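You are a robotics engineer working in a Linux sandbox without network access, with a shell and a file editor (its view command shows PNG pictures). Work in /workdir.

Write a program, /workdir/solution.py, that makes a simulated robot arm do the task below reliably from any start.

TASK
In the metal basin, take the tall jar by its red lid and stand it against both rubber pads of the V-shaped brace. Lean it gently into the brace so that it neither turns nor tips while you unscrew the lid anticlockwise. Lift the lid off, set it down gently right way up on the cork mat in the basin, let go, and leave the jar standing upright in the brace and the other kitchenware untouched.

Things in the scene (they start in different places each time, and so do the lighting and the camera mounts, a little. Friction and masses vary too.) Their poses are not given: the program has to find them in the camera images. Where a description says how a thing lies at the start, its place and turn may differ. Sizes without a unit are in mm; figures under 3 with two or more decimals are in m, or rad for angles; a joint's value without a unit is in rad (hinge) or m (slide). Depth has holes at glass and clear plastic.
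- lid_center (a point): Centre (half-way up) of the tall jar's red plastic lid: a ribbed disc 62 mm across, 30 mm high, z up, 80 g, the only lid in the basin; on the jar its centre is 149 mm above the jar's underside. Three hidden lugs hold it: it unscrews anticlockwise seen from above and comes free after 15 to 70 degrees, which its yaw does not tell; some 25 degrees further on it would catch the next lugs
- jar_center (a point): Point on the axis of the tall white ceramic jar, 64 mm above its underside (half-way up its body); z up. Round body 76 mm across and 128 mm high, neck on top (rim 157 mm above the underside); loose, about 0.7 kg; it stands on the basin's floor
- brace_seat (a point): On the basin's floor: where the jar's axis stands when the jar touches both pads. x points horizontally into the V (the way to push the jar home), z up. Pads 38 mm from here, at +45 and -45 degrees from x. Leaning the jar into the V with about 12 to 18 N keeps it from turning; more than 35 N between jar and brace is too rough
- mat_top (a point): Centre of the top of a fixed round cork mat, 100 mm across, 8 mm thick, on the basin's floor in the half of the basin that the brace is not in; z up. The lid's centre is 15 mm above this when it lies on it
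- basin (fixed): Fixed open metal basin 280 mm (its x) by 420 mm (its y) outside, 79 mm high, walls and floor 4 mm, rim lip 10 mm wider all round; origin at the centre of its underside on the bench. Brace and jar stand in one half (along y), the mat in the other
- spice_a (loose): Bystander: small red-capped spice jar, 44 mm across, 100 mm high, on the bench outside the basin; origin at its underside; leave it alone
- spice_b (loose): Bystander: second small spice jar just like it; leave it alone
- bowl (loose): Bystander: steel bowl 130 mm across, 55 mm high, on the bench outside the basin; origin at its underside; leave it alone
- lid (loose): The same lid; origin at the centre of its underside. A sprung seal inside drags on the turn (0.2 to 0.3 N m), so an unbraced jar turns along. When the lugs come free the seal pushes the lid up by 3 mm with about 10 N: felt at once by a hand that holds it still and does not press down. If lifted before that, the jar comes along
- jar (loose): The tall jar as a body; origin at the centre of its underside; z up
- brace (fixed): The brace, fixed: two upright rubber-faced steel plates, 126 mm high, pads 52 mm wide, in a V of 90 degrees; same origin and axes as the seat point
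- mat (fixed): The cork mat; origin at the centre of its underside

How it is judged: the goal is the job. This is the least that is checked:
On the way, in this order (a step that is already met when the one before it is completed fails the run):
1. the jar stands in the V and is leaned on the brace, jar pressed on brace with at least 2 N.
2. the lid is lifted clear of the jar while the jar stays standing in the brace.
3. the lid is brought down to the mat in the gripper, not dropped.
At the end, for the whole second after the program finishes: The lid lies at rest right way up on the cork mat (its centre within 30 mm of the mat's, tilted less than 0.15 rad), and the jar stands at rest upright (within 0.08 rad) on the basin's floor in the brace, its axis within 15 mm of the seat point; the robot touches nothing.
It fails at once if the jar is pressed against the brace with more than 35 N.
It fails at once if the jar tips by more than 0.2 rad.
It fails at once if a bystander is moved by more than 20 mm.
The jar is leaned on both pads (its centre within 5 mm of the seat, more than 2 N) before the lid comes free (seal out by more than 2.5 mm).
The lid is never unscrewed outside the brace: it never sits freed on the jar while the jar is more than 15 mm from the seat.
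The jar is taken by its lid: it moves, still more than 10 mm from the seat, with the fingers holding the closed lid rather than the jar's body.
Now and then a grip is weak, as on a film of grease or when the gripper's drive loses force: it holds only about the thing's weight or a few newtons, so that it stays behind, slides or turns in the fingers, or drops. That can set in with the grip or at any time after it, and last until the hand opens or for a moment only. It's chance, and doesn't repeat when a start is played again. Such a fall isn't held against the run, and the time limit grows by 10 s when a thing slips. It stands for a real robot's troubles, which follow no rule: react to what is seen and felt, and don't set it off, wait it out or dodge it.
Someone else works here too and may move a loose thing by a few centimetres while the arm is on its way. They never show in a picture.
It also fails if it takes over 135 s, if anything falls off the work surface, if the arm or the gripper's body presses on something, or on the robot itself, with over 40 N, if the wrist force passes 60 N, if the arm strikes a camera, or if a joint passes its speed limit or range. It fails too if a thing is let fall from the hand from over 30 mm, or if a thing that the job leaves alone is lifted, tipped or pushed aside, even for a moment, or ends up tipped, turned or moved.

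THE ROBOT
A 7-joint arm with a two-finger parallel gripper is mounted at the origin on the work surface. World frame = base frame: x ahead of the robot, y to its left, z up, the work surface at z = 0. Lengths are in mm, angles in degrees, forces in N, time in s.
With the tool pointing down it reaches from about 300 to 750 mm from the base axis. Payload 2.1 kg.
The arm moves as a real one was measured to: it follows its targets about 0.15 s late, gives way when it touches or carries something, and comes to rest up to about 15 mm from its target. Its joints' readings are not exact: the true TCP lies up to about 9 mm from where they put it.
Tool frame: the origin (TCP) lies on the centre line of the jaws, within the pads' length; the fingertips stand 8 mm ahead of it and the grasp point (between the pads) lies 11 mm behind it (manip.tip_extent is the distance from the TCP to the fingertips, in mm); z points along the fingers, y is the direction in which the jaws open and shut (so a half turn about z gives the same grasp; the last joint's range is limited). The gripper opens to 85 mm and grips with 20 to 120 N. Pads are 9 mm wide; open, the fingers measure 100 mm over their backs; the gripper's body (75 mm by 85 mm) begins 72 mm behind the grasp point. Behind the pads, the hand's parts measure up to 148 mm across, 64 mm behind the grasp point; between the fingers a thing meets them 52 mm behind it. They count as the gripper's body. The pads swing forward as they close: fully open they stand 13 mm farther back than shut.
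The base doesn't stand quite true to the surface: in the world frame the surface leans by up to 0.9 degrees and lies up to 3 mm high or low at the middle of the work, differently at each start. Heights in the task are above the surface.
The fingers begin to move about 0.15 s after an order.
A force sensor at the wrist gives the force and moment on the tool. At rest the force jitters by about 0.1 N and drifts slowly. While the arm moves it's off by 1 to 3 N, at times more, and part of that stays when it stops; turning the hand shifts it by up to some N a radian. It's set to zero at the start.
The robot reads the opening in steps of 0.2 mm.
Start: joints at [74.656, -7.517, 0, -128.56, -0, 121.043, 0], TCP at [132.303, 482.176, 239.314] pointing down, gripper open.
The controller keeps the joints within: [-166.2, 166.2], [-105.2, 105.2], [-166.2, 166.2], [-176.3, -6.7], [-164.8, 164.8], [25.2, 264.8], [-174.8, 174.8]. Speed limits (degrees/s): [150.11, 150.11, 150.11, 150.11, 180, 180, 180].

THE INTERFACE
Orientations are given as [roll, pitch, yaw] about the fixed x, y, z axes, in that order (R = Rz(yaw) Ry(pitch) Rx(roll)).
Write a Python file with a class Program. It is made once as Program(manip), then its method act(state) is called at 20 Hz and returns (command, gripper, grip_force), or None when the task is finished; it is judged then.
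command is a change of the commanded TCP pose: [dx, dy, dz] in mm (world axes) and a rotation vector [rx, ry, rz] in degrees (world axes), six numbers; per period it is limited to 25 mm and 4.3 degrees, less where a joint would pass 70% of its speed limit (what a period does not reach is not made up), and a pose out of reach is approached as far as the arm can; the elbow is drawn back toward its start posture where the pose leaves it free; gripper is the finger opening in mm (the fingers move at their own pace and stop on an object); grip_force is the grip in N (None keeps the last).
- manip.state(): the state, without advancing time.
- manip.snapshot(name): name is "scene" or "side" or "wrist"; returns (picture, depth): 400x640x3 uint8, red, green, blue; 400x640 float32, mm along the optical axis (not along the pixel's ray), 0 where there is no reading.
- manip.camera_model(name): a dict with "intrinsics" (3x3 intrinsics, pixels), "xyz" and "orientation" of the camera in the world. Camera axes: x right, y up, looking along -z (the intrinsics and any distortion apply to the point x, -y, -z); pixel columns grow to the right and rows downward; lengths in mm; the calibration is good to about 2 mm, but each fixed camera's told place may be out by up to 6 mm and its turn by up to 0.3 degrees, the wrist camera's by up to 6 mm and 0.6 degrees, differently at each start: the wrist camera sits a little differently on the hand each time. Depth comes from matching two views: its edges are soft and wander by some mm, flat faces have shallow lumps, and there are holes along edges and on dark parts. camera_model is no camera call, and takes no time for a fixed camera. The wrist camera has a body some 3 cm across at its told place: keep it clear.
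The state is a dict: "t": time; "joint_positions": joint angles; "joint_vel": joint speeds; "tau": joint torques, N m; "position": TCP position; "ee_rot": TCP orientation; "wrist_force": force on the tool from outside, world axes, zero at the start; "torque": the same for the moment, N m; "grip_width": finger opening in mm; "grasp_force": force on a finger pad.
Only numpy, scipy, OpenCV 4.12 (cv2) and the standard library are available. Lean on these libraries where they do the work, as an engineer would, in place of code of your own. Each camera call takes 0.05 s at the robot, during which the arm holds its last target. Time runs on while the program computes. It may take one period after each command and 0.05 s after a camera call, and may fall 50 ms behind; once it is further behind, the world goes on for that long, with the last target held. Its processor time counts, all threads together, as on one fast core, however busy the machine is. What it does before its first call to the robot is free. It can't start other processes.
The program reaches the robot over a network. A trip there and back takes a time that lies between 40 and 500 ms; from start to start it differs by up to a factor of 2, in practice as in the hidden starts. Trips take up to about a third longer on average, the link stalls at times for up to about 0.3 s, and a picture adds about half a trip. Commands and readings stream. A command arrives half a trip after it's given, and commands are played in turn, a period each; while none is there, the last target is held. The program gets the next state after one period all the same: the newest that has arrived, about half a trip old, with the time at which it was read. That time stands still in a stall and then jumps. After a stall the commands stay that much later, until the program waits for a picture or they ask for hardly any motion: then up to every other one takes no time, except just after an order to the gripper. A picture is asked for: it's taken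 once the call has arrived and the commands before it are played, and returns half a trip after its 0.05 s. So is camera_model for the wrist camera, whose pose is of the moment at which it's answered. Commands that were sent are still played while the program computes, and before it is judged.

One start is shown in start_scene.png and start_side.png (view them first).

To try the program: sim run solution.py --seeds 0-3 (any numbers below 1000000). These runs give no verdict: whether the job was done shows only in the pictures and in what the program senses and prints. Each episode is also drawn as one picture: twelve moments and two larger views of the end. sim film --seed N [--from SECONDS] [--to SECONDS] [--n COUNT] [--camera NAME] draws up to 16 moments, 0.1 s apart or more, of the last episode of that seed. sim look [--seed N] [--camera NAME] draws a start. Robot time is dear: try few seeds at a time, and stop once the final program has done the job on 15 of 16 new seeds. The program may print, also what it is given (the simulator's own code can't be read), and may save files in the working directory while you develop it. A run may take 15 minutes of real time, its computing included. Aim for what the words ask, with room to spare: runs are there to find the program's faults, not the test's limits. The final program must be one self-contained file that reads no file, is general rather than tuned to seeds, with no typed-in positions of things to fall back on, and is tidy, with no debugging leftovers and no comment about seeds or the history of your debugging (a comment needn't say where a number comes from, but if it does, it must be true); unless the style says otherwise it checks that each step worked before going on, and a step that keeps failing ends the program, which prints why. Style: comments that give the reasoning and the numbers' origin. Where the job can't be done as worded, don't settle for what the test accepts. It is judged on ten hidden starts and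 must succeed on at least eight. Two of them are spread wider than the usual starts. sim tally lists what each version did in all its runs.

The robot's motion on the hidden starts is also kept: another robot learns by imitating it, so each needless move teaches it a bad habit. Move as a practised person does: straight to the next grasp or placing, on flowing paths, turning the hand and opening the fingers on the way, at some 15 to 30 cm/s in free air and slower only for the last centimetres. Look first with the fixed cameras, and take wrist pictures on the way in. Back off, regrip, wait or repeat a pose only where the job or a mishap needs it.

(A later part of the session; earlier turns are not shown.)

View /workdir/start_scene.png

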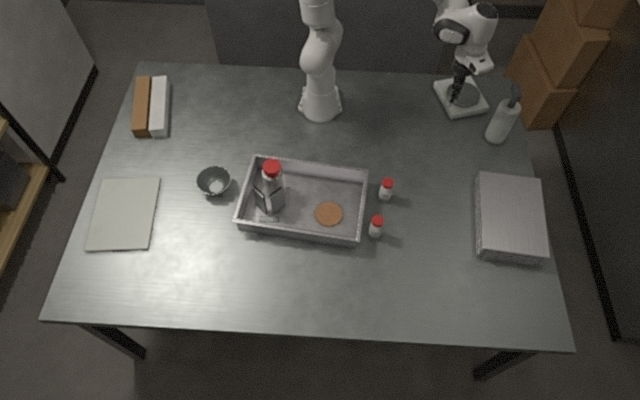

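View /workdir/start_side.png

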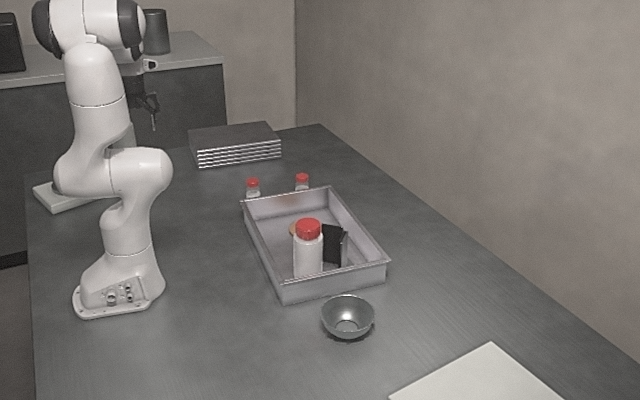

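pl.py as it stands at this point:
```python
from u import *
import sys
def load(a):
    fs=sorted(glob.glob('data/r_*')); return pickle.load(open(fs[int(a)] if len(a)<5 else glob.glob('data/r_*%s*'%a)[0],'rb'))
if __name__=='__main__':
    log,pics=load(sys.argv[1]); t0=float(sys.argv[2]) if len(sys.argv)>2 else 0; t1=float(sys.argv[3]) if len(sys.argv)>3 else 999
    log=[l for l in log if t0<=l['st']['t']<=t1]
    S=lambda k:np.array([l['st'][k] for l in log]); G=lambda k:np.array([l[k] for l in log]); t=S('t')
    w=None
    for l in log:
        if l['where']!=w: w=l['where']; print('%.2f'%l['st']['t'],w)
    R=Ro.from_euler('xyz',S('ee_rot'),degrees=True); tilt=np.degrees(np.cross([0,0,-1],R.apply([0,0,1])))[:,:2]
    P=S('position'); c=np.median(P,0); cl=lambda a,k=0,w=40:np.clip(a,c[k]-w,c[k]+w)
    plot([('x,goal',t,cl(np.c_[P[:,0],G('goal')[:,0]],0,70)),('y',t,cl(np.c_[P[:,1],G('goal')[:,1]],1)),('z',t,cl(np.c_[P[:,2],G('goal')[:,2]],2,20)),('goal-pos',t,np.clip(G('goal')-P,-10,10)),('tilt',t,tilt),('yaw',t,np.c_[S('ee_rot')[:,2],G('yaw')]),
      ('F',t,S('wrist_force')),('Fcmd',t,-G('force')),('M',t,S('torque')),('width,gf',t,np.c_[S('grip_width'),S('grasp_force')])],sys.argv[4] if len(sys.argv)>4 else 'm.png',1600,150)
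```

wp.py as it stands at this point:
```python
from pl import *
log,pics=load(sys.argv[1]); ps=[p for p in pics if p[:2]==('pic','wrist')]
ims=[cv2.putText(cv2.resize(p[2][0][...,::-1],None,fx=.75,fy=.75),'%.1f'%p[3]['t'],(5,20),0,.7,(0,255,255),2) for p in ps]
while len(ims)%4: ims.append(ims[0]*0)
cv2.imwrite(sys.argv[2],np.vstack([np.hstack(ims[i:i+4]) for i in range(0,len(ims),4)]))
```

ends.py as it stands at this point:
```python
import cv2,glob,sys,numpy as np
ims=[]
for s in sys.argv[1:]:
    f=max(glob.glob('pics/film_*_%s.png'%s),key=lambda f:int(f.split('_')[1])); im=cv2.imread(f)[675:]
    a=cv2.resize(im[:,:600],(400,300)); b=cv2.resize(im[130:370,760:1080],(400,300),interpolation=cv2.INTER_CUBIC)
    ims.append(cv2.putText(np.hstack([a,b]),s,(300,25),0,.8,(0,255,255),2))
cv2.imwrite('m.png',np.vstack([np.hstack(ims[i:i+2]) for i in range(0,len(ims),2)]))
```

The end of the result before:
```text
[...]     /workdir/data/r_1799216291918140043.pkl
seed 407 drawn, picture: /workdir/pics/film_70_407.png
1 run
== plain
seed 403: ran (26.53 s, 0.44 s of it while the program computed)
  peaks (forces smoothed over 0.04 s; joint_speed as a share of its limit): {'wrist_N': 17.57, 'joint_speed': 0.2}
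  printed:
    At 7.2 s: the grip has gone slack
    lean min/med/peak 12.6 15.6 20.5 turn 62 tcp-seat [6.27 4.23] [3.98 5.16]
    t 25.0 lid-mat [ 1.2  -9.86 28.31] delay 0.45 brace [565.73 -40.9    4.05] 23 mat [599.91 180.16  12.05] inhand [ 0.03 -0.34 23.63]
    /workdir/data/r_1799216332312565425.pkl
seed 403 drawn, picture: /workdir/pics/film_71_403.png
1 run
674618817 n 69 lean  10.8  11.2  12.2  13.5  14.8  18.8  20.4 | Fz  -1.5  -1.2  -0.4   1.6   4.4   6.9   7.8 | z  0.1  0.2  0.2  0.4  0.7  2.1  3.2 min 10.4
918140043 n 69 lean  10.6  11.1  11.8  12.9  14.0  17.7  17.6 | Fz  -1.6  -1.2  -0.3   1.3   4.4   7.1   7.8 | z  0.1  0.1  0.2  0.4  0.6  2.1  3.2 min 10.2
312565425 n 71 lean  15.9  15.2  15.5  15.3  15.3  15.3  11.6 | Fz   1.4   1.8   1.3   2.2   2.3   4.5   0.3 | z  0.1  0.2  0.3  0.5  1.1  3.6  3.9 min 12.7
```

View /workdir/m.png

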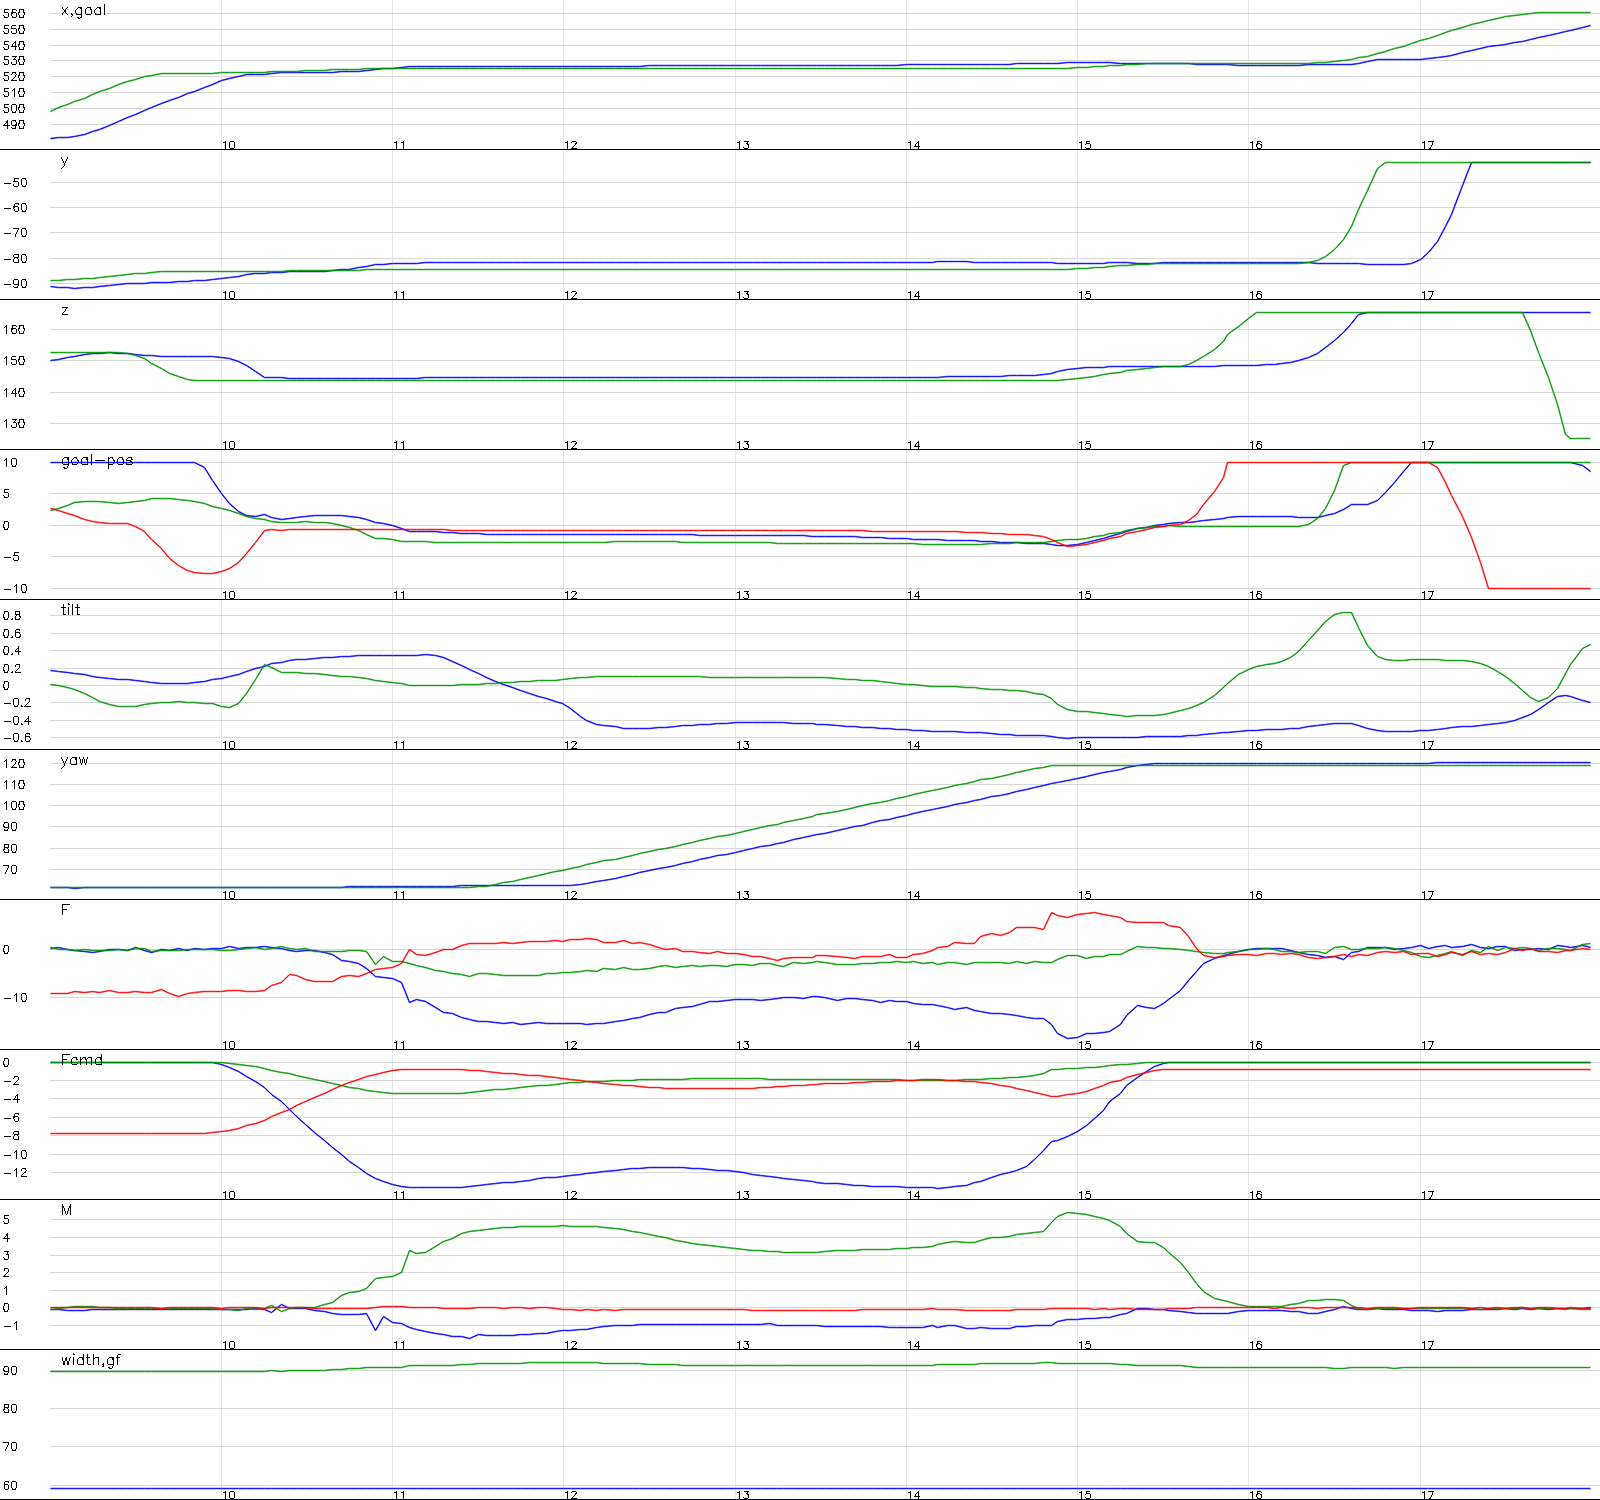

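```bash
cd /workdir && python3 pl.py -1 4 21 m.png; python3 wp.py -1 m2.png
```

View /workdir/m.png

View /workdir/m2.png

```text
4.01 job/job/take_lid/sight_lid/sight_lid/look/wait
4.21 job/job/take_lid/move
6.12 job/job/take_lid/wait
6.22 job/job/take_lid/look/wait
6.72 job/job/let_go/ramp
7.62 job/job/let_go/wait
7.83 job/job/take_lid/sight_lid/sight_lid/look/wait
8.12 job/job/take_lid/move
8.97 job/job/take_lid/wait
9.07 job/job/take_lid/look/wait
9.57 job/job/stand_jar_in_brace/ramp
10.76 job/job/stand_jar_in_brace/move
12.46 job/job/lean/ramp
13.65 job/job/lean/wait
13.90 job/job/lean
14.00 job/job/unscrew
17.56 job/job/unscrew/ramp
18.26 job/job/lay_lid_on_mat/move
```

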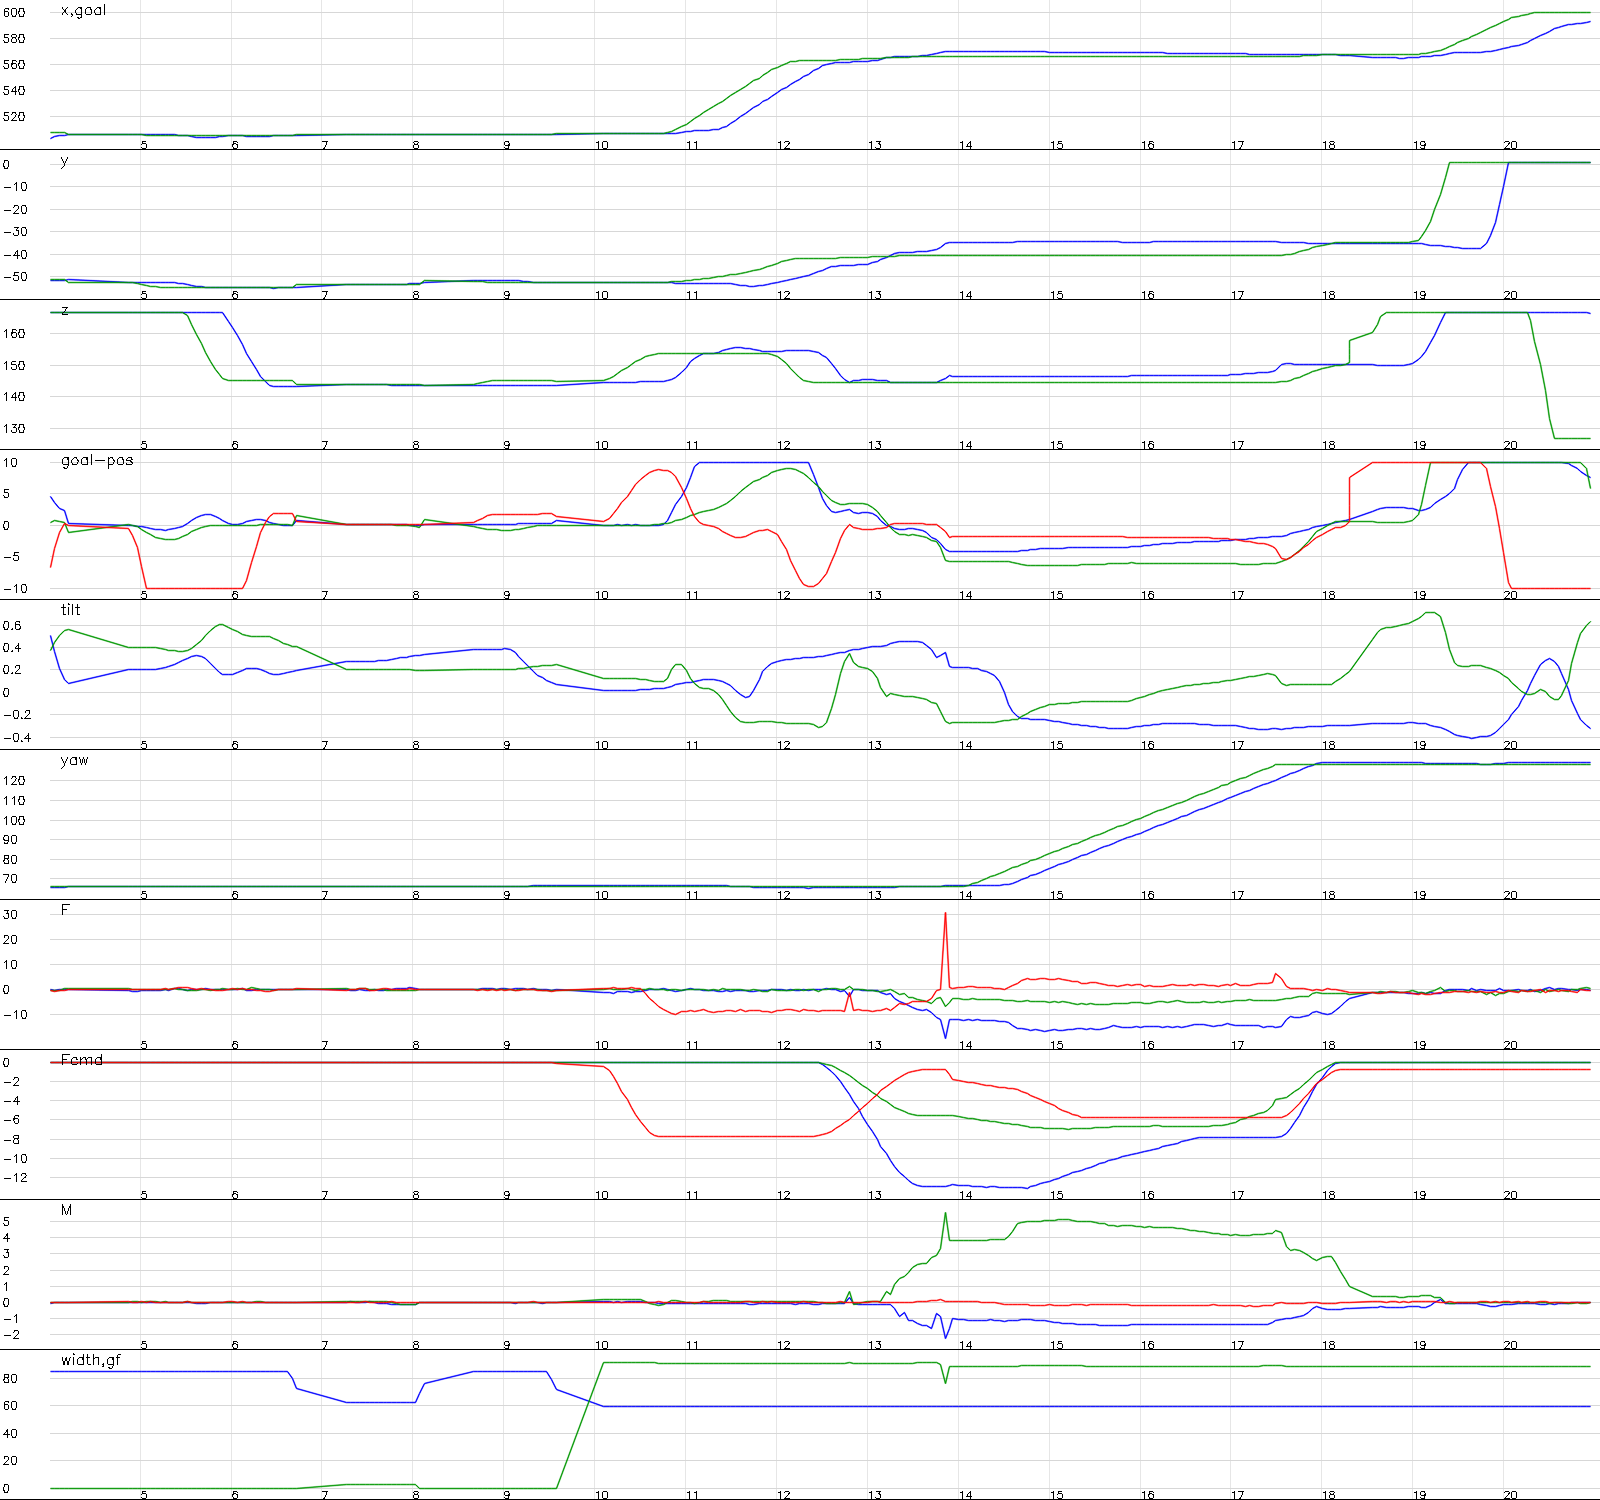

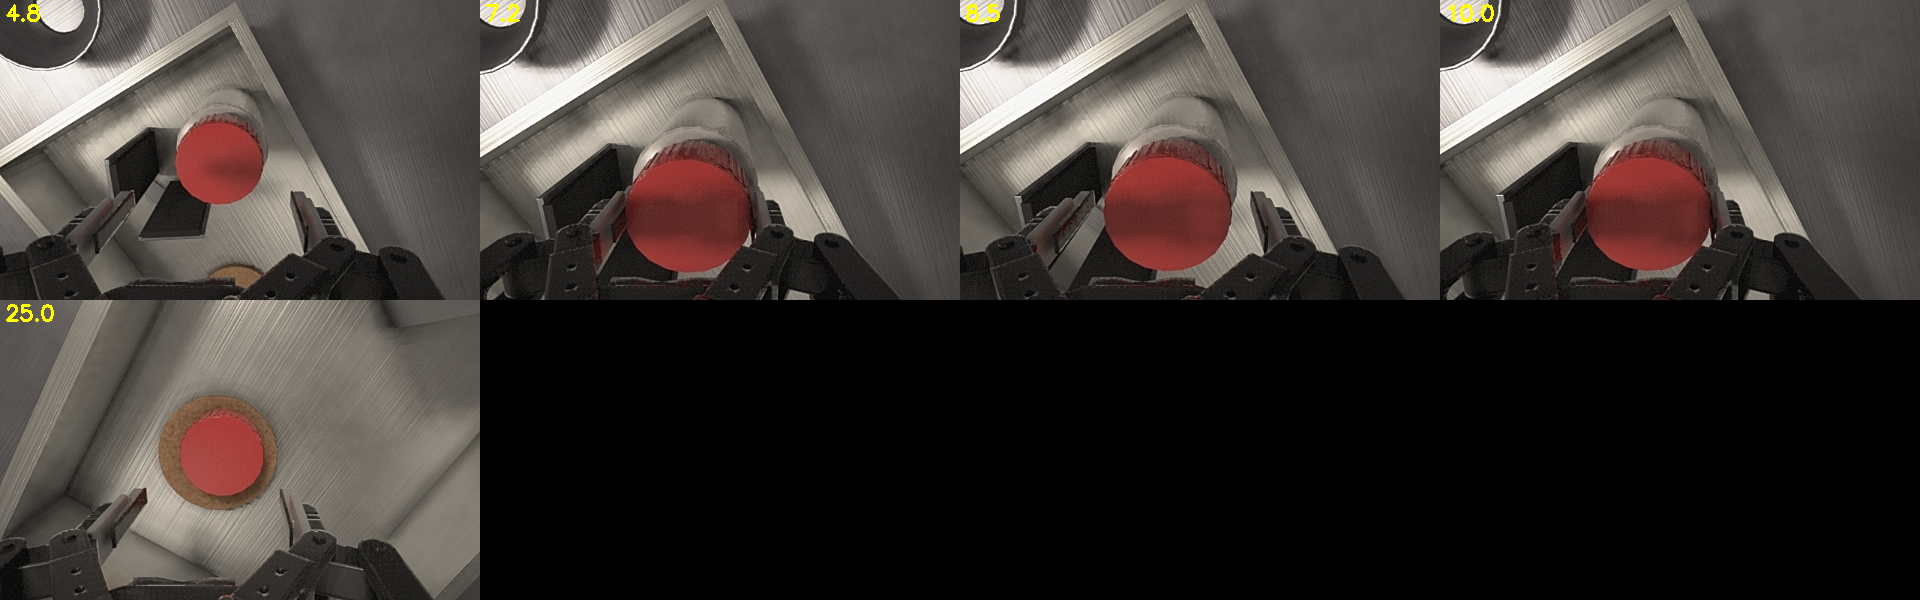

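```bash
cd /workdir && md5sum solution.py && sim run solution.py --seeds 420-423 && python3 ends.py 420 421 422 423
```

View /workdir/m.png

```text
c64be594f7b5158cfd93221d6d63723e  solution.py
seed 420: ran (26.21 s, 0.47 s of it while the program computed)
  peaks (forces smoothed over 0.04 s; joint_speed as a share of its limit): {'wrist_N': 17.01, 'joint_speed': 0.18}
  printed:
    At 7.1 s: the grip has gone slack
seed 421: ran (25.35 s, 0.3 s of it while the program computed)
  peaks (forces smoothed over 0.04 s; joint_speed as a share of its limit): {'wrist_N': 17.8, 'joint_speed': 0.24}
seed 422: ran (23.27 s, 0.29 s of it while the program computed)
  peaks (forces smoothed over 0.04 s; joint_speed as a share of its limit): {'wrist_N': 15.97, 'joint_speed': 0.2}
seed 423: ran (26.5 s, 0.27 s of it while the program computed)
  peaks (forces smoothed over 0.04 s; joint_speed as a share of its limit): {'wrist_N': 15.49, 'joint_speed': 0.22}
seed 420 drawn, picture: /workdir/pics/film_75_420.png
seed 421 drawn, picture: /workdir/pics/film_75_421.png
seed 422 drawn, picture: /workdir/pics/film_75_422.png
seed 423 drawn, picture: /workdir/pics/film_75_423.png
4 run
```

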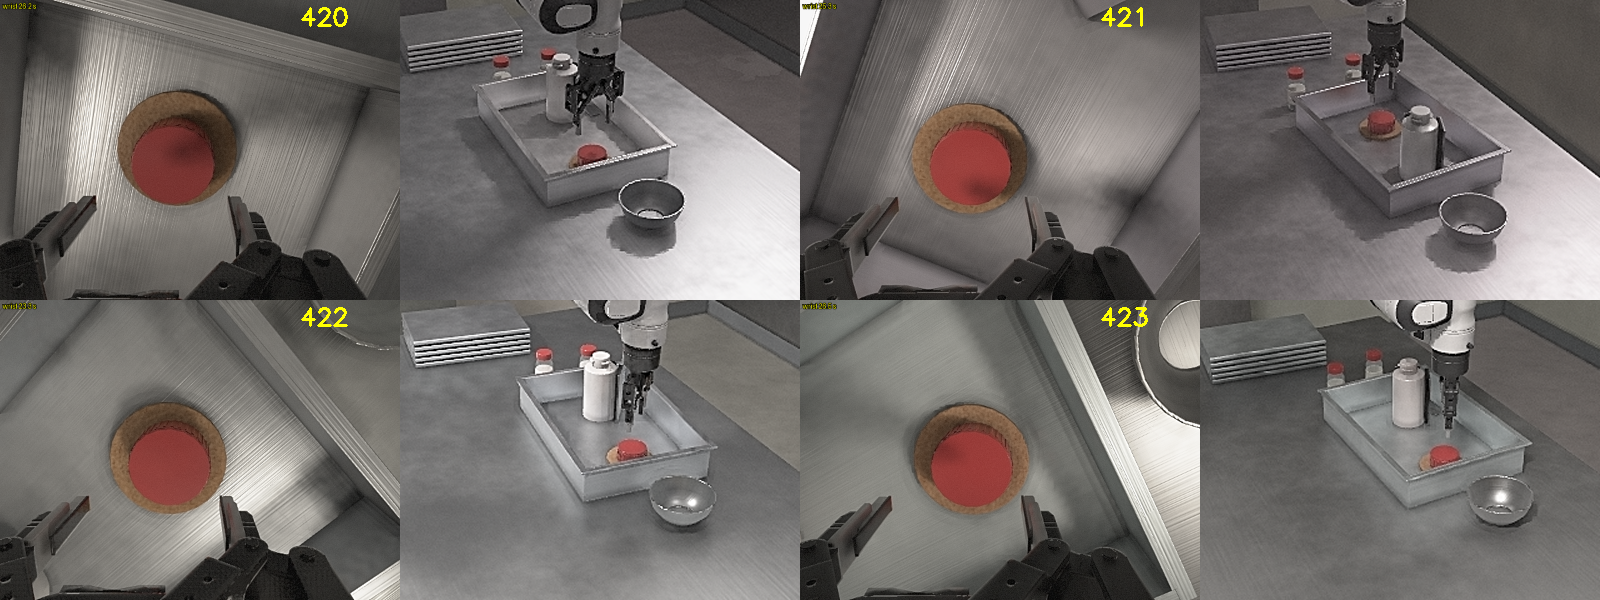

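```bash
cd /workdir && sim run solution.py --seeds 424-427 && python3 ends.py 424 425 426 427
```

View /workdir/m.png

```text
seed 424: ran (29.07 s, 0.45 s of it while the program computed)
  peaks (forces smoothed over 0.04 s; joint_speed as a share of its limit): {'wrist_N': 15.42, 'joint_speed': 0.21}
  printed:
    At 8.1 s: the grip has gone slack
seed 425: ran (25.25 s, 0.32 s of it while the program computed)
  peaks (forces smoothed over 0.04 s; joint_speed as a share of its limit): {'wrist_N': 17.4, 'joint_speed': 0.28}
seed 426: ran (27.33 s, 0.3 s of it while the program computed)
  peaks (forces smoothed over 0.04 s; joint_speed as a share of its limit): {'wrist_N': 19.45, 'joint_speed': 0.28}
seed 427: ran (23.11 s, 0.32 s of it while the program computed)
  peaks (forces smoothed over 0.04 s; joint_speed as a share of its limit): {'wrist_N': 15.46, 'joint_speed': 0.2}
seed 424 drawn, picture: /workdir/pics/film_79_424.png
seed 425 drawn, picture: /workdir/pics/film_79_425.png
seed 426 drawn, picture: /workdir/pics/film_79_426.png
seed 427 drawn, picture: /workdir/pics/film_79_427.png
4 run
```

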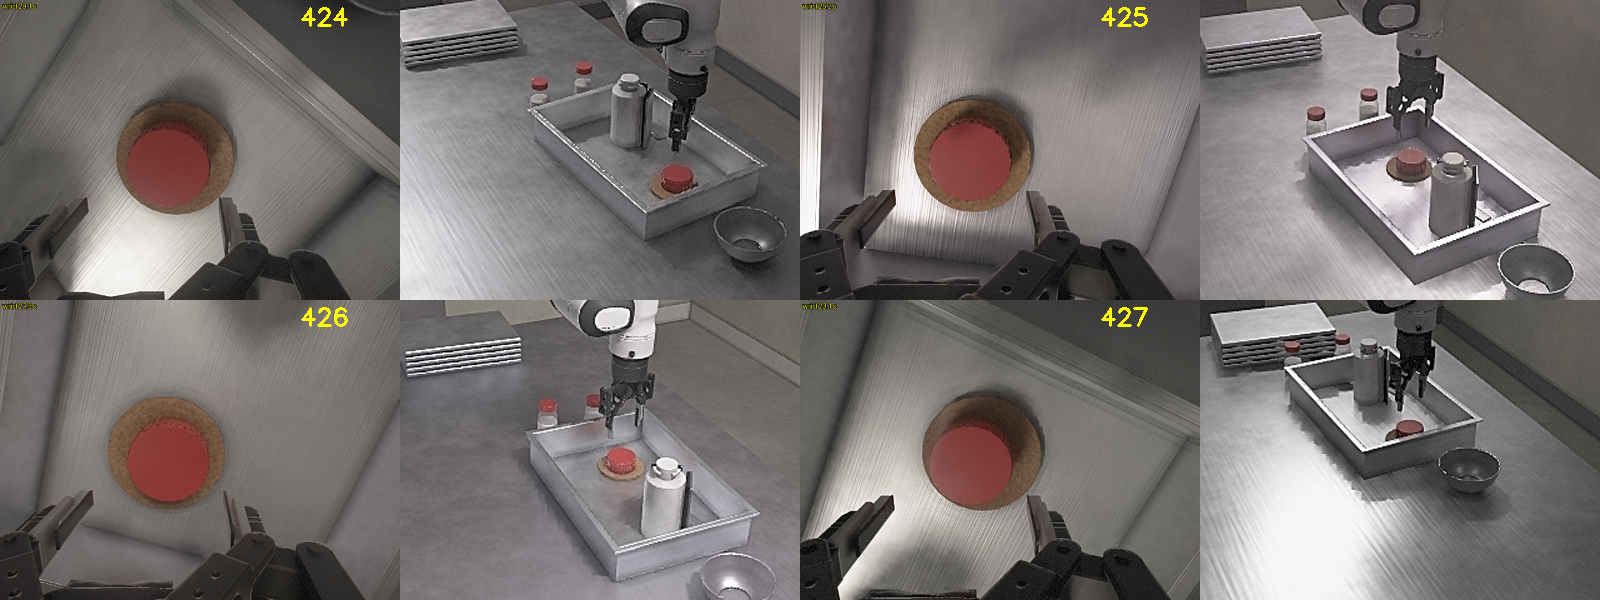

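```bash
cd /workdir && sim run solution.py --seeds 428-431 && python3 ends.py 428 429 430 431
```

View /workdir/m.png

```text
seed 428: ran (23.71 s, 0.31 s of it while the program computed)
  peaks (forces smoothed over 0.04 s; joint_speed as a share of its limit): {'wrist_N': 17.91, 'joint_speed': 0.18}
seed 429: ran (22.87 s, 0.3 s of it while the program computed)
  peaks (forces smoothed over 0.04 s; joint_speed as a share of its limit): {'wrist_N': 20.63, 'joint_speed': 0.23}
seed 430: ran (21.36 s, 0.3 s of it while the program computed)
  peaks (forces smoothed over 0.04 s; joint_speed as a share of its limit): {'wrist_N': 16.71, 'joint_speed': 0.22}
seed 431: ran (22.88 s, 0.28 s of it while the program computed)
  peaks (forces smoothed over 0.04 s; joint_speed as a share of its limit): {'wrist_N': 17.31, 'joint_speed': 0.21}
seed 428 drawn, picture: /workdir/pics/film_83_428.png
seed 429 drawn, picture: /workdir/pics/film_83_429.png
seed 430 drawn, picture: /workdir/pics/film_83_430.png
seed 431 drawn, picture: /workdir/pics/film_83_431.png
4 run
```

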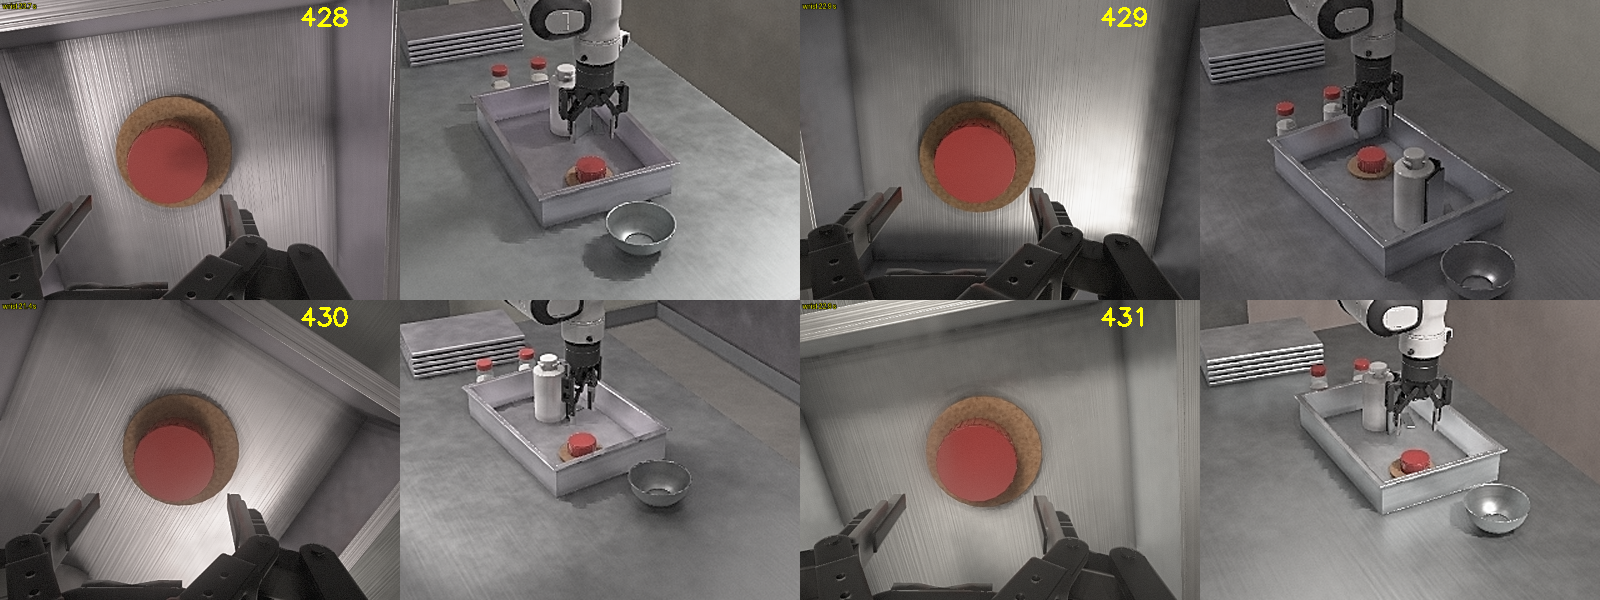

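```bash
cd /workdir && sim run solution.py --seeds 432-435 && python3 ends.py 432 433 434 435; md5sum solution.py; sim tally
```

View /workdir/m.png

```text
seed 432: ran (22.25 s, 0.34 s of it while the program computed)
  peaks (forces smoothed over 0.04 s; joint_speed as a share of its limit): {'wrist_N': 15.49, 'joint_speed': 0.23}
seed 433: ran (32.58 s, 0.59 s of it while the program computed)
  peaks (forces smoothed over 0.04 s; joint_speed as a share of its limit): {'wrist_N': 15.63, 'joint_speed': 0.2}
  printed:
    At 12.0 s: the grip has gone slack
    At 15.3 s: the grip has gone slack
seed 434: ran (21.35 s, 0.36 s of it while the program computed)
  peaks (forces smoothed over 0.04 s; joint_speed as a share of its limit): {'wrist_N': 17.06, 'joint_speed': 0.19}
seed 435: ran (22.38 s, 0.32 s of it while the program computed)
  peaks (forces smoothed over 0.04 s; joint_speed as a share of its limit): {'wrist_N': 17.74, 'joint_speed': 0.23}
seed 432 drawn, picture: /workdir/pics/film_87_432.png
seed 433 drawn, picture: /workdir/pics/film_87_433.png
seed 434 drawn, picture: /workdir/pics/film_87_434.png
seed 435 drawn, picture: /workdir/pics/film_87_435.png
4 run
c64be594f7b5158cfd93221d6d63723e  solution.py
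versions 1-11: 20 runs
version 12, dev_grease.py: 1 runs, on seeds 16; peak wrist force 18 N, highest fall 0 mm, largest shift of a thing to be left alone 0 mm
version 13, dev_falsepop.py: 1 runs, on seeds 17; peak wrist force 18 N, highest fall 0 mm, largest shift of a thing to be left alone 0 mm
version 14, dev_pried.py: 1 runs, on seeds 18; peak wrist force 18 N, highest fall 0 mm, largest shift of a thing to be left alone 0 mm
version 15, dev_grease.py: 1 runs, on seeds 19; peak wrist force 17 N, highest fall 0 mm, largest shift of a thing to be left alone 0 mm
version 16, solution.py: 8 runs, on seeds 200-207; peak wrist force 22 N, highest fall 0 mm, largest shift of a thing to be left alone 0 mm
version 17, probe2.py: 25 runs, on seeds 206,300-323; peak wrist force 0 N, highest fall 0 mm, largest shift of a thing to be left alone 0 mm
version 18, dev_plain.py: 2 runs, on seeds 202,207; peak wrist force 18 N, highest fall 0 mm, largest shift of a thing to be left alone 0 mm
version 19, dev_nobrace.py: 1 runs, on seeds 206; peak wrist force 18 N, highest fall 0 mm, largest shift of a thing to be left alone 0 mm
version 20, solution.py: 8 runs, on seeds 400-407; peak wrist force 22 N, highest fall 0 mm, largest shift of a thing to be left alone 0 mm
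version 21, dev_plain.py: 1 runs, on seeds 407; peak wrist force 22 N, highest fall 0 mm, largest shift of a thing to be left alone 0 mm
version 22, dev_plain.py: 2 runs, on seeds 403,407; peak wrist force 20 N, highest fall 0 mm, largest shift of a thing to be left alone 0 mm
version 23, solution.py as it stands: 16 runs, on seeds 420-435; peak wrist force 21 N, highest fall 0 mm, largest shift of a thing to be left alone 0 mm
```

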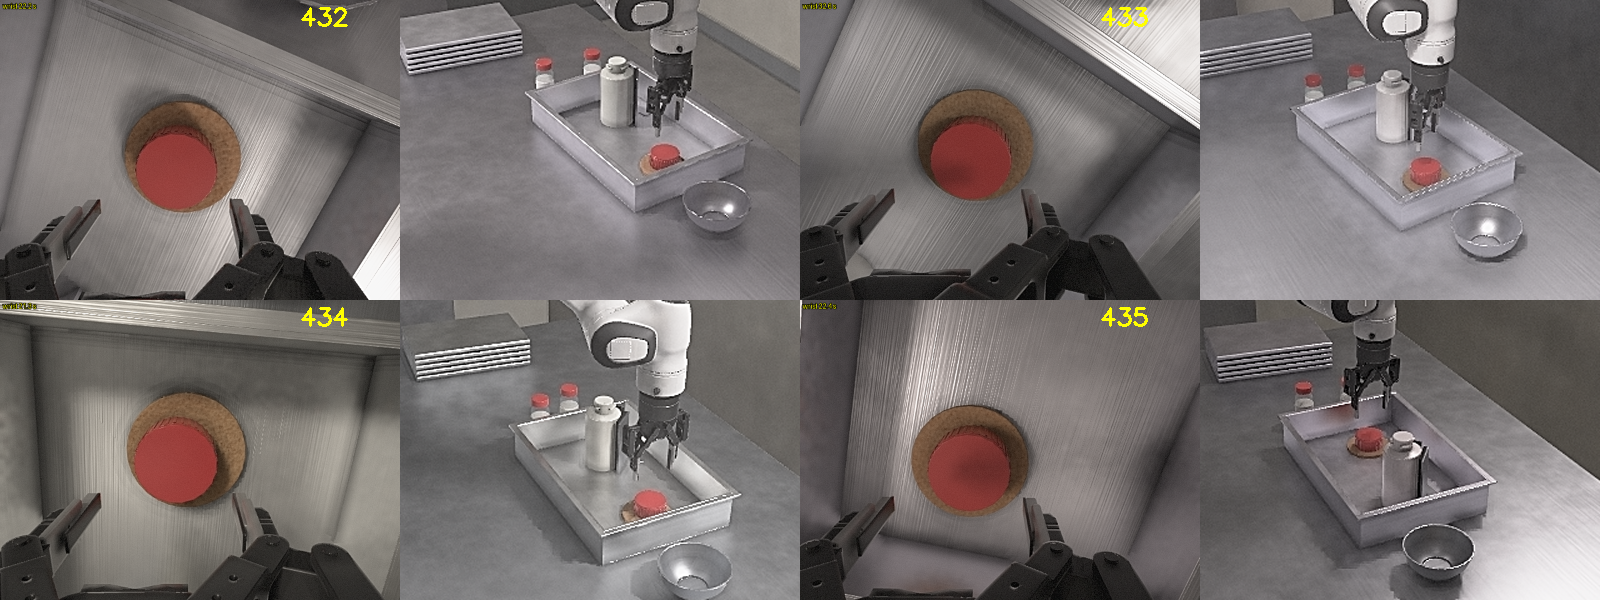

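```bash
cd /workdir && sim film --seed 433 --from 9 --to 26 --n 16; ls -t pics | head -2; awk 'length>120' solution.py; grep -n -i "seed\|debug\|pickle\|open(" solution.py; grep -n "^import\|^from" solution.py
```

```text
picture: /workdir/pics/part_2_433.png
part_2_433.png
film_87_435.png
9:from collections import deque, namedtuple
11:import cv2
12:import numpy as np
13:from scipy.interpolate import BSpline
14:from scipy.ndimage import uniform_filter1d
15:from scipy.optimize import least_squares
16:from scipy.spatial.transform import Rotation
```

View /workdir/pics/part_2_433.png

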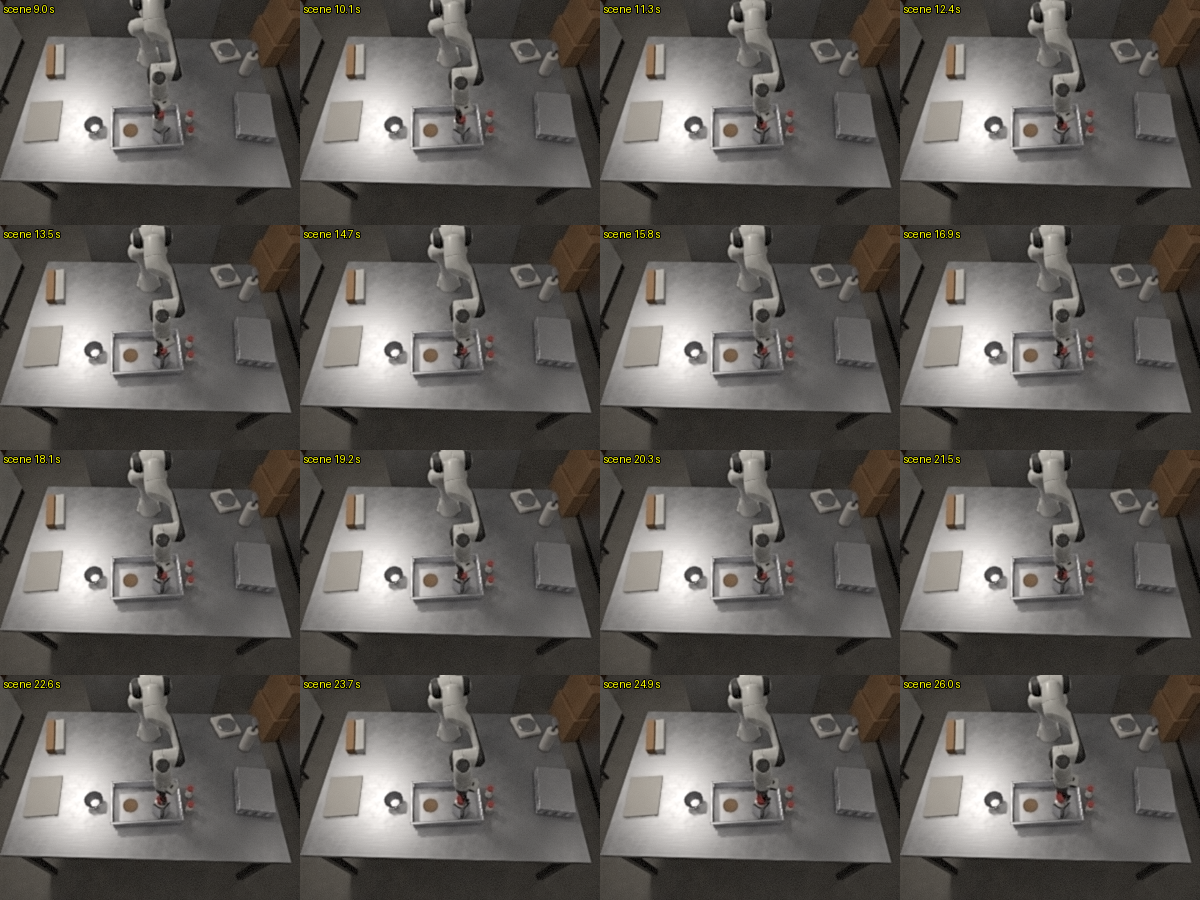

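```bash
cd /workdir && sim film --seed 433 --from 11 --to 20 --n 9 --camera side; cp "pics/$(ls -t pics | head -1)" m.png
```

View /workdir/m.png

```text
picture: /workdir/pics/part_3_433.png
```

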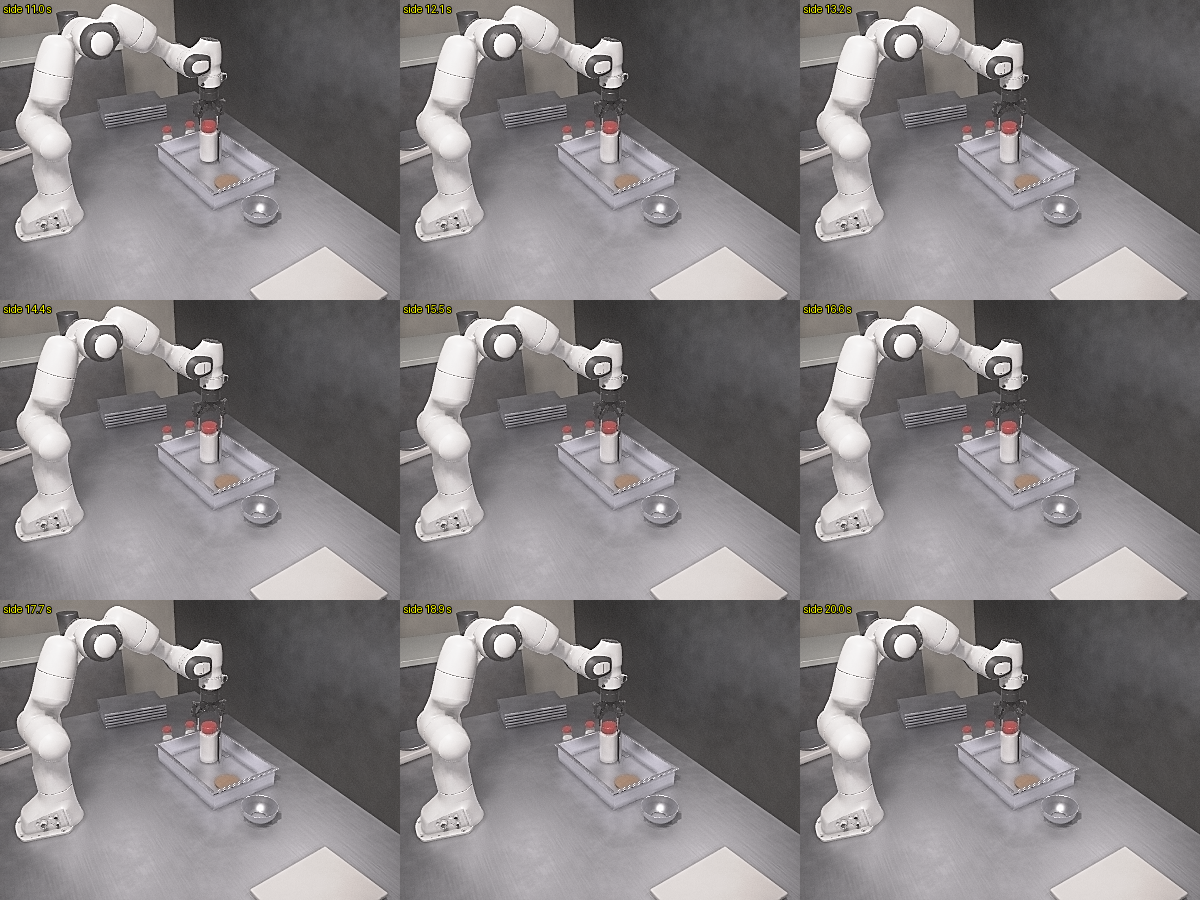

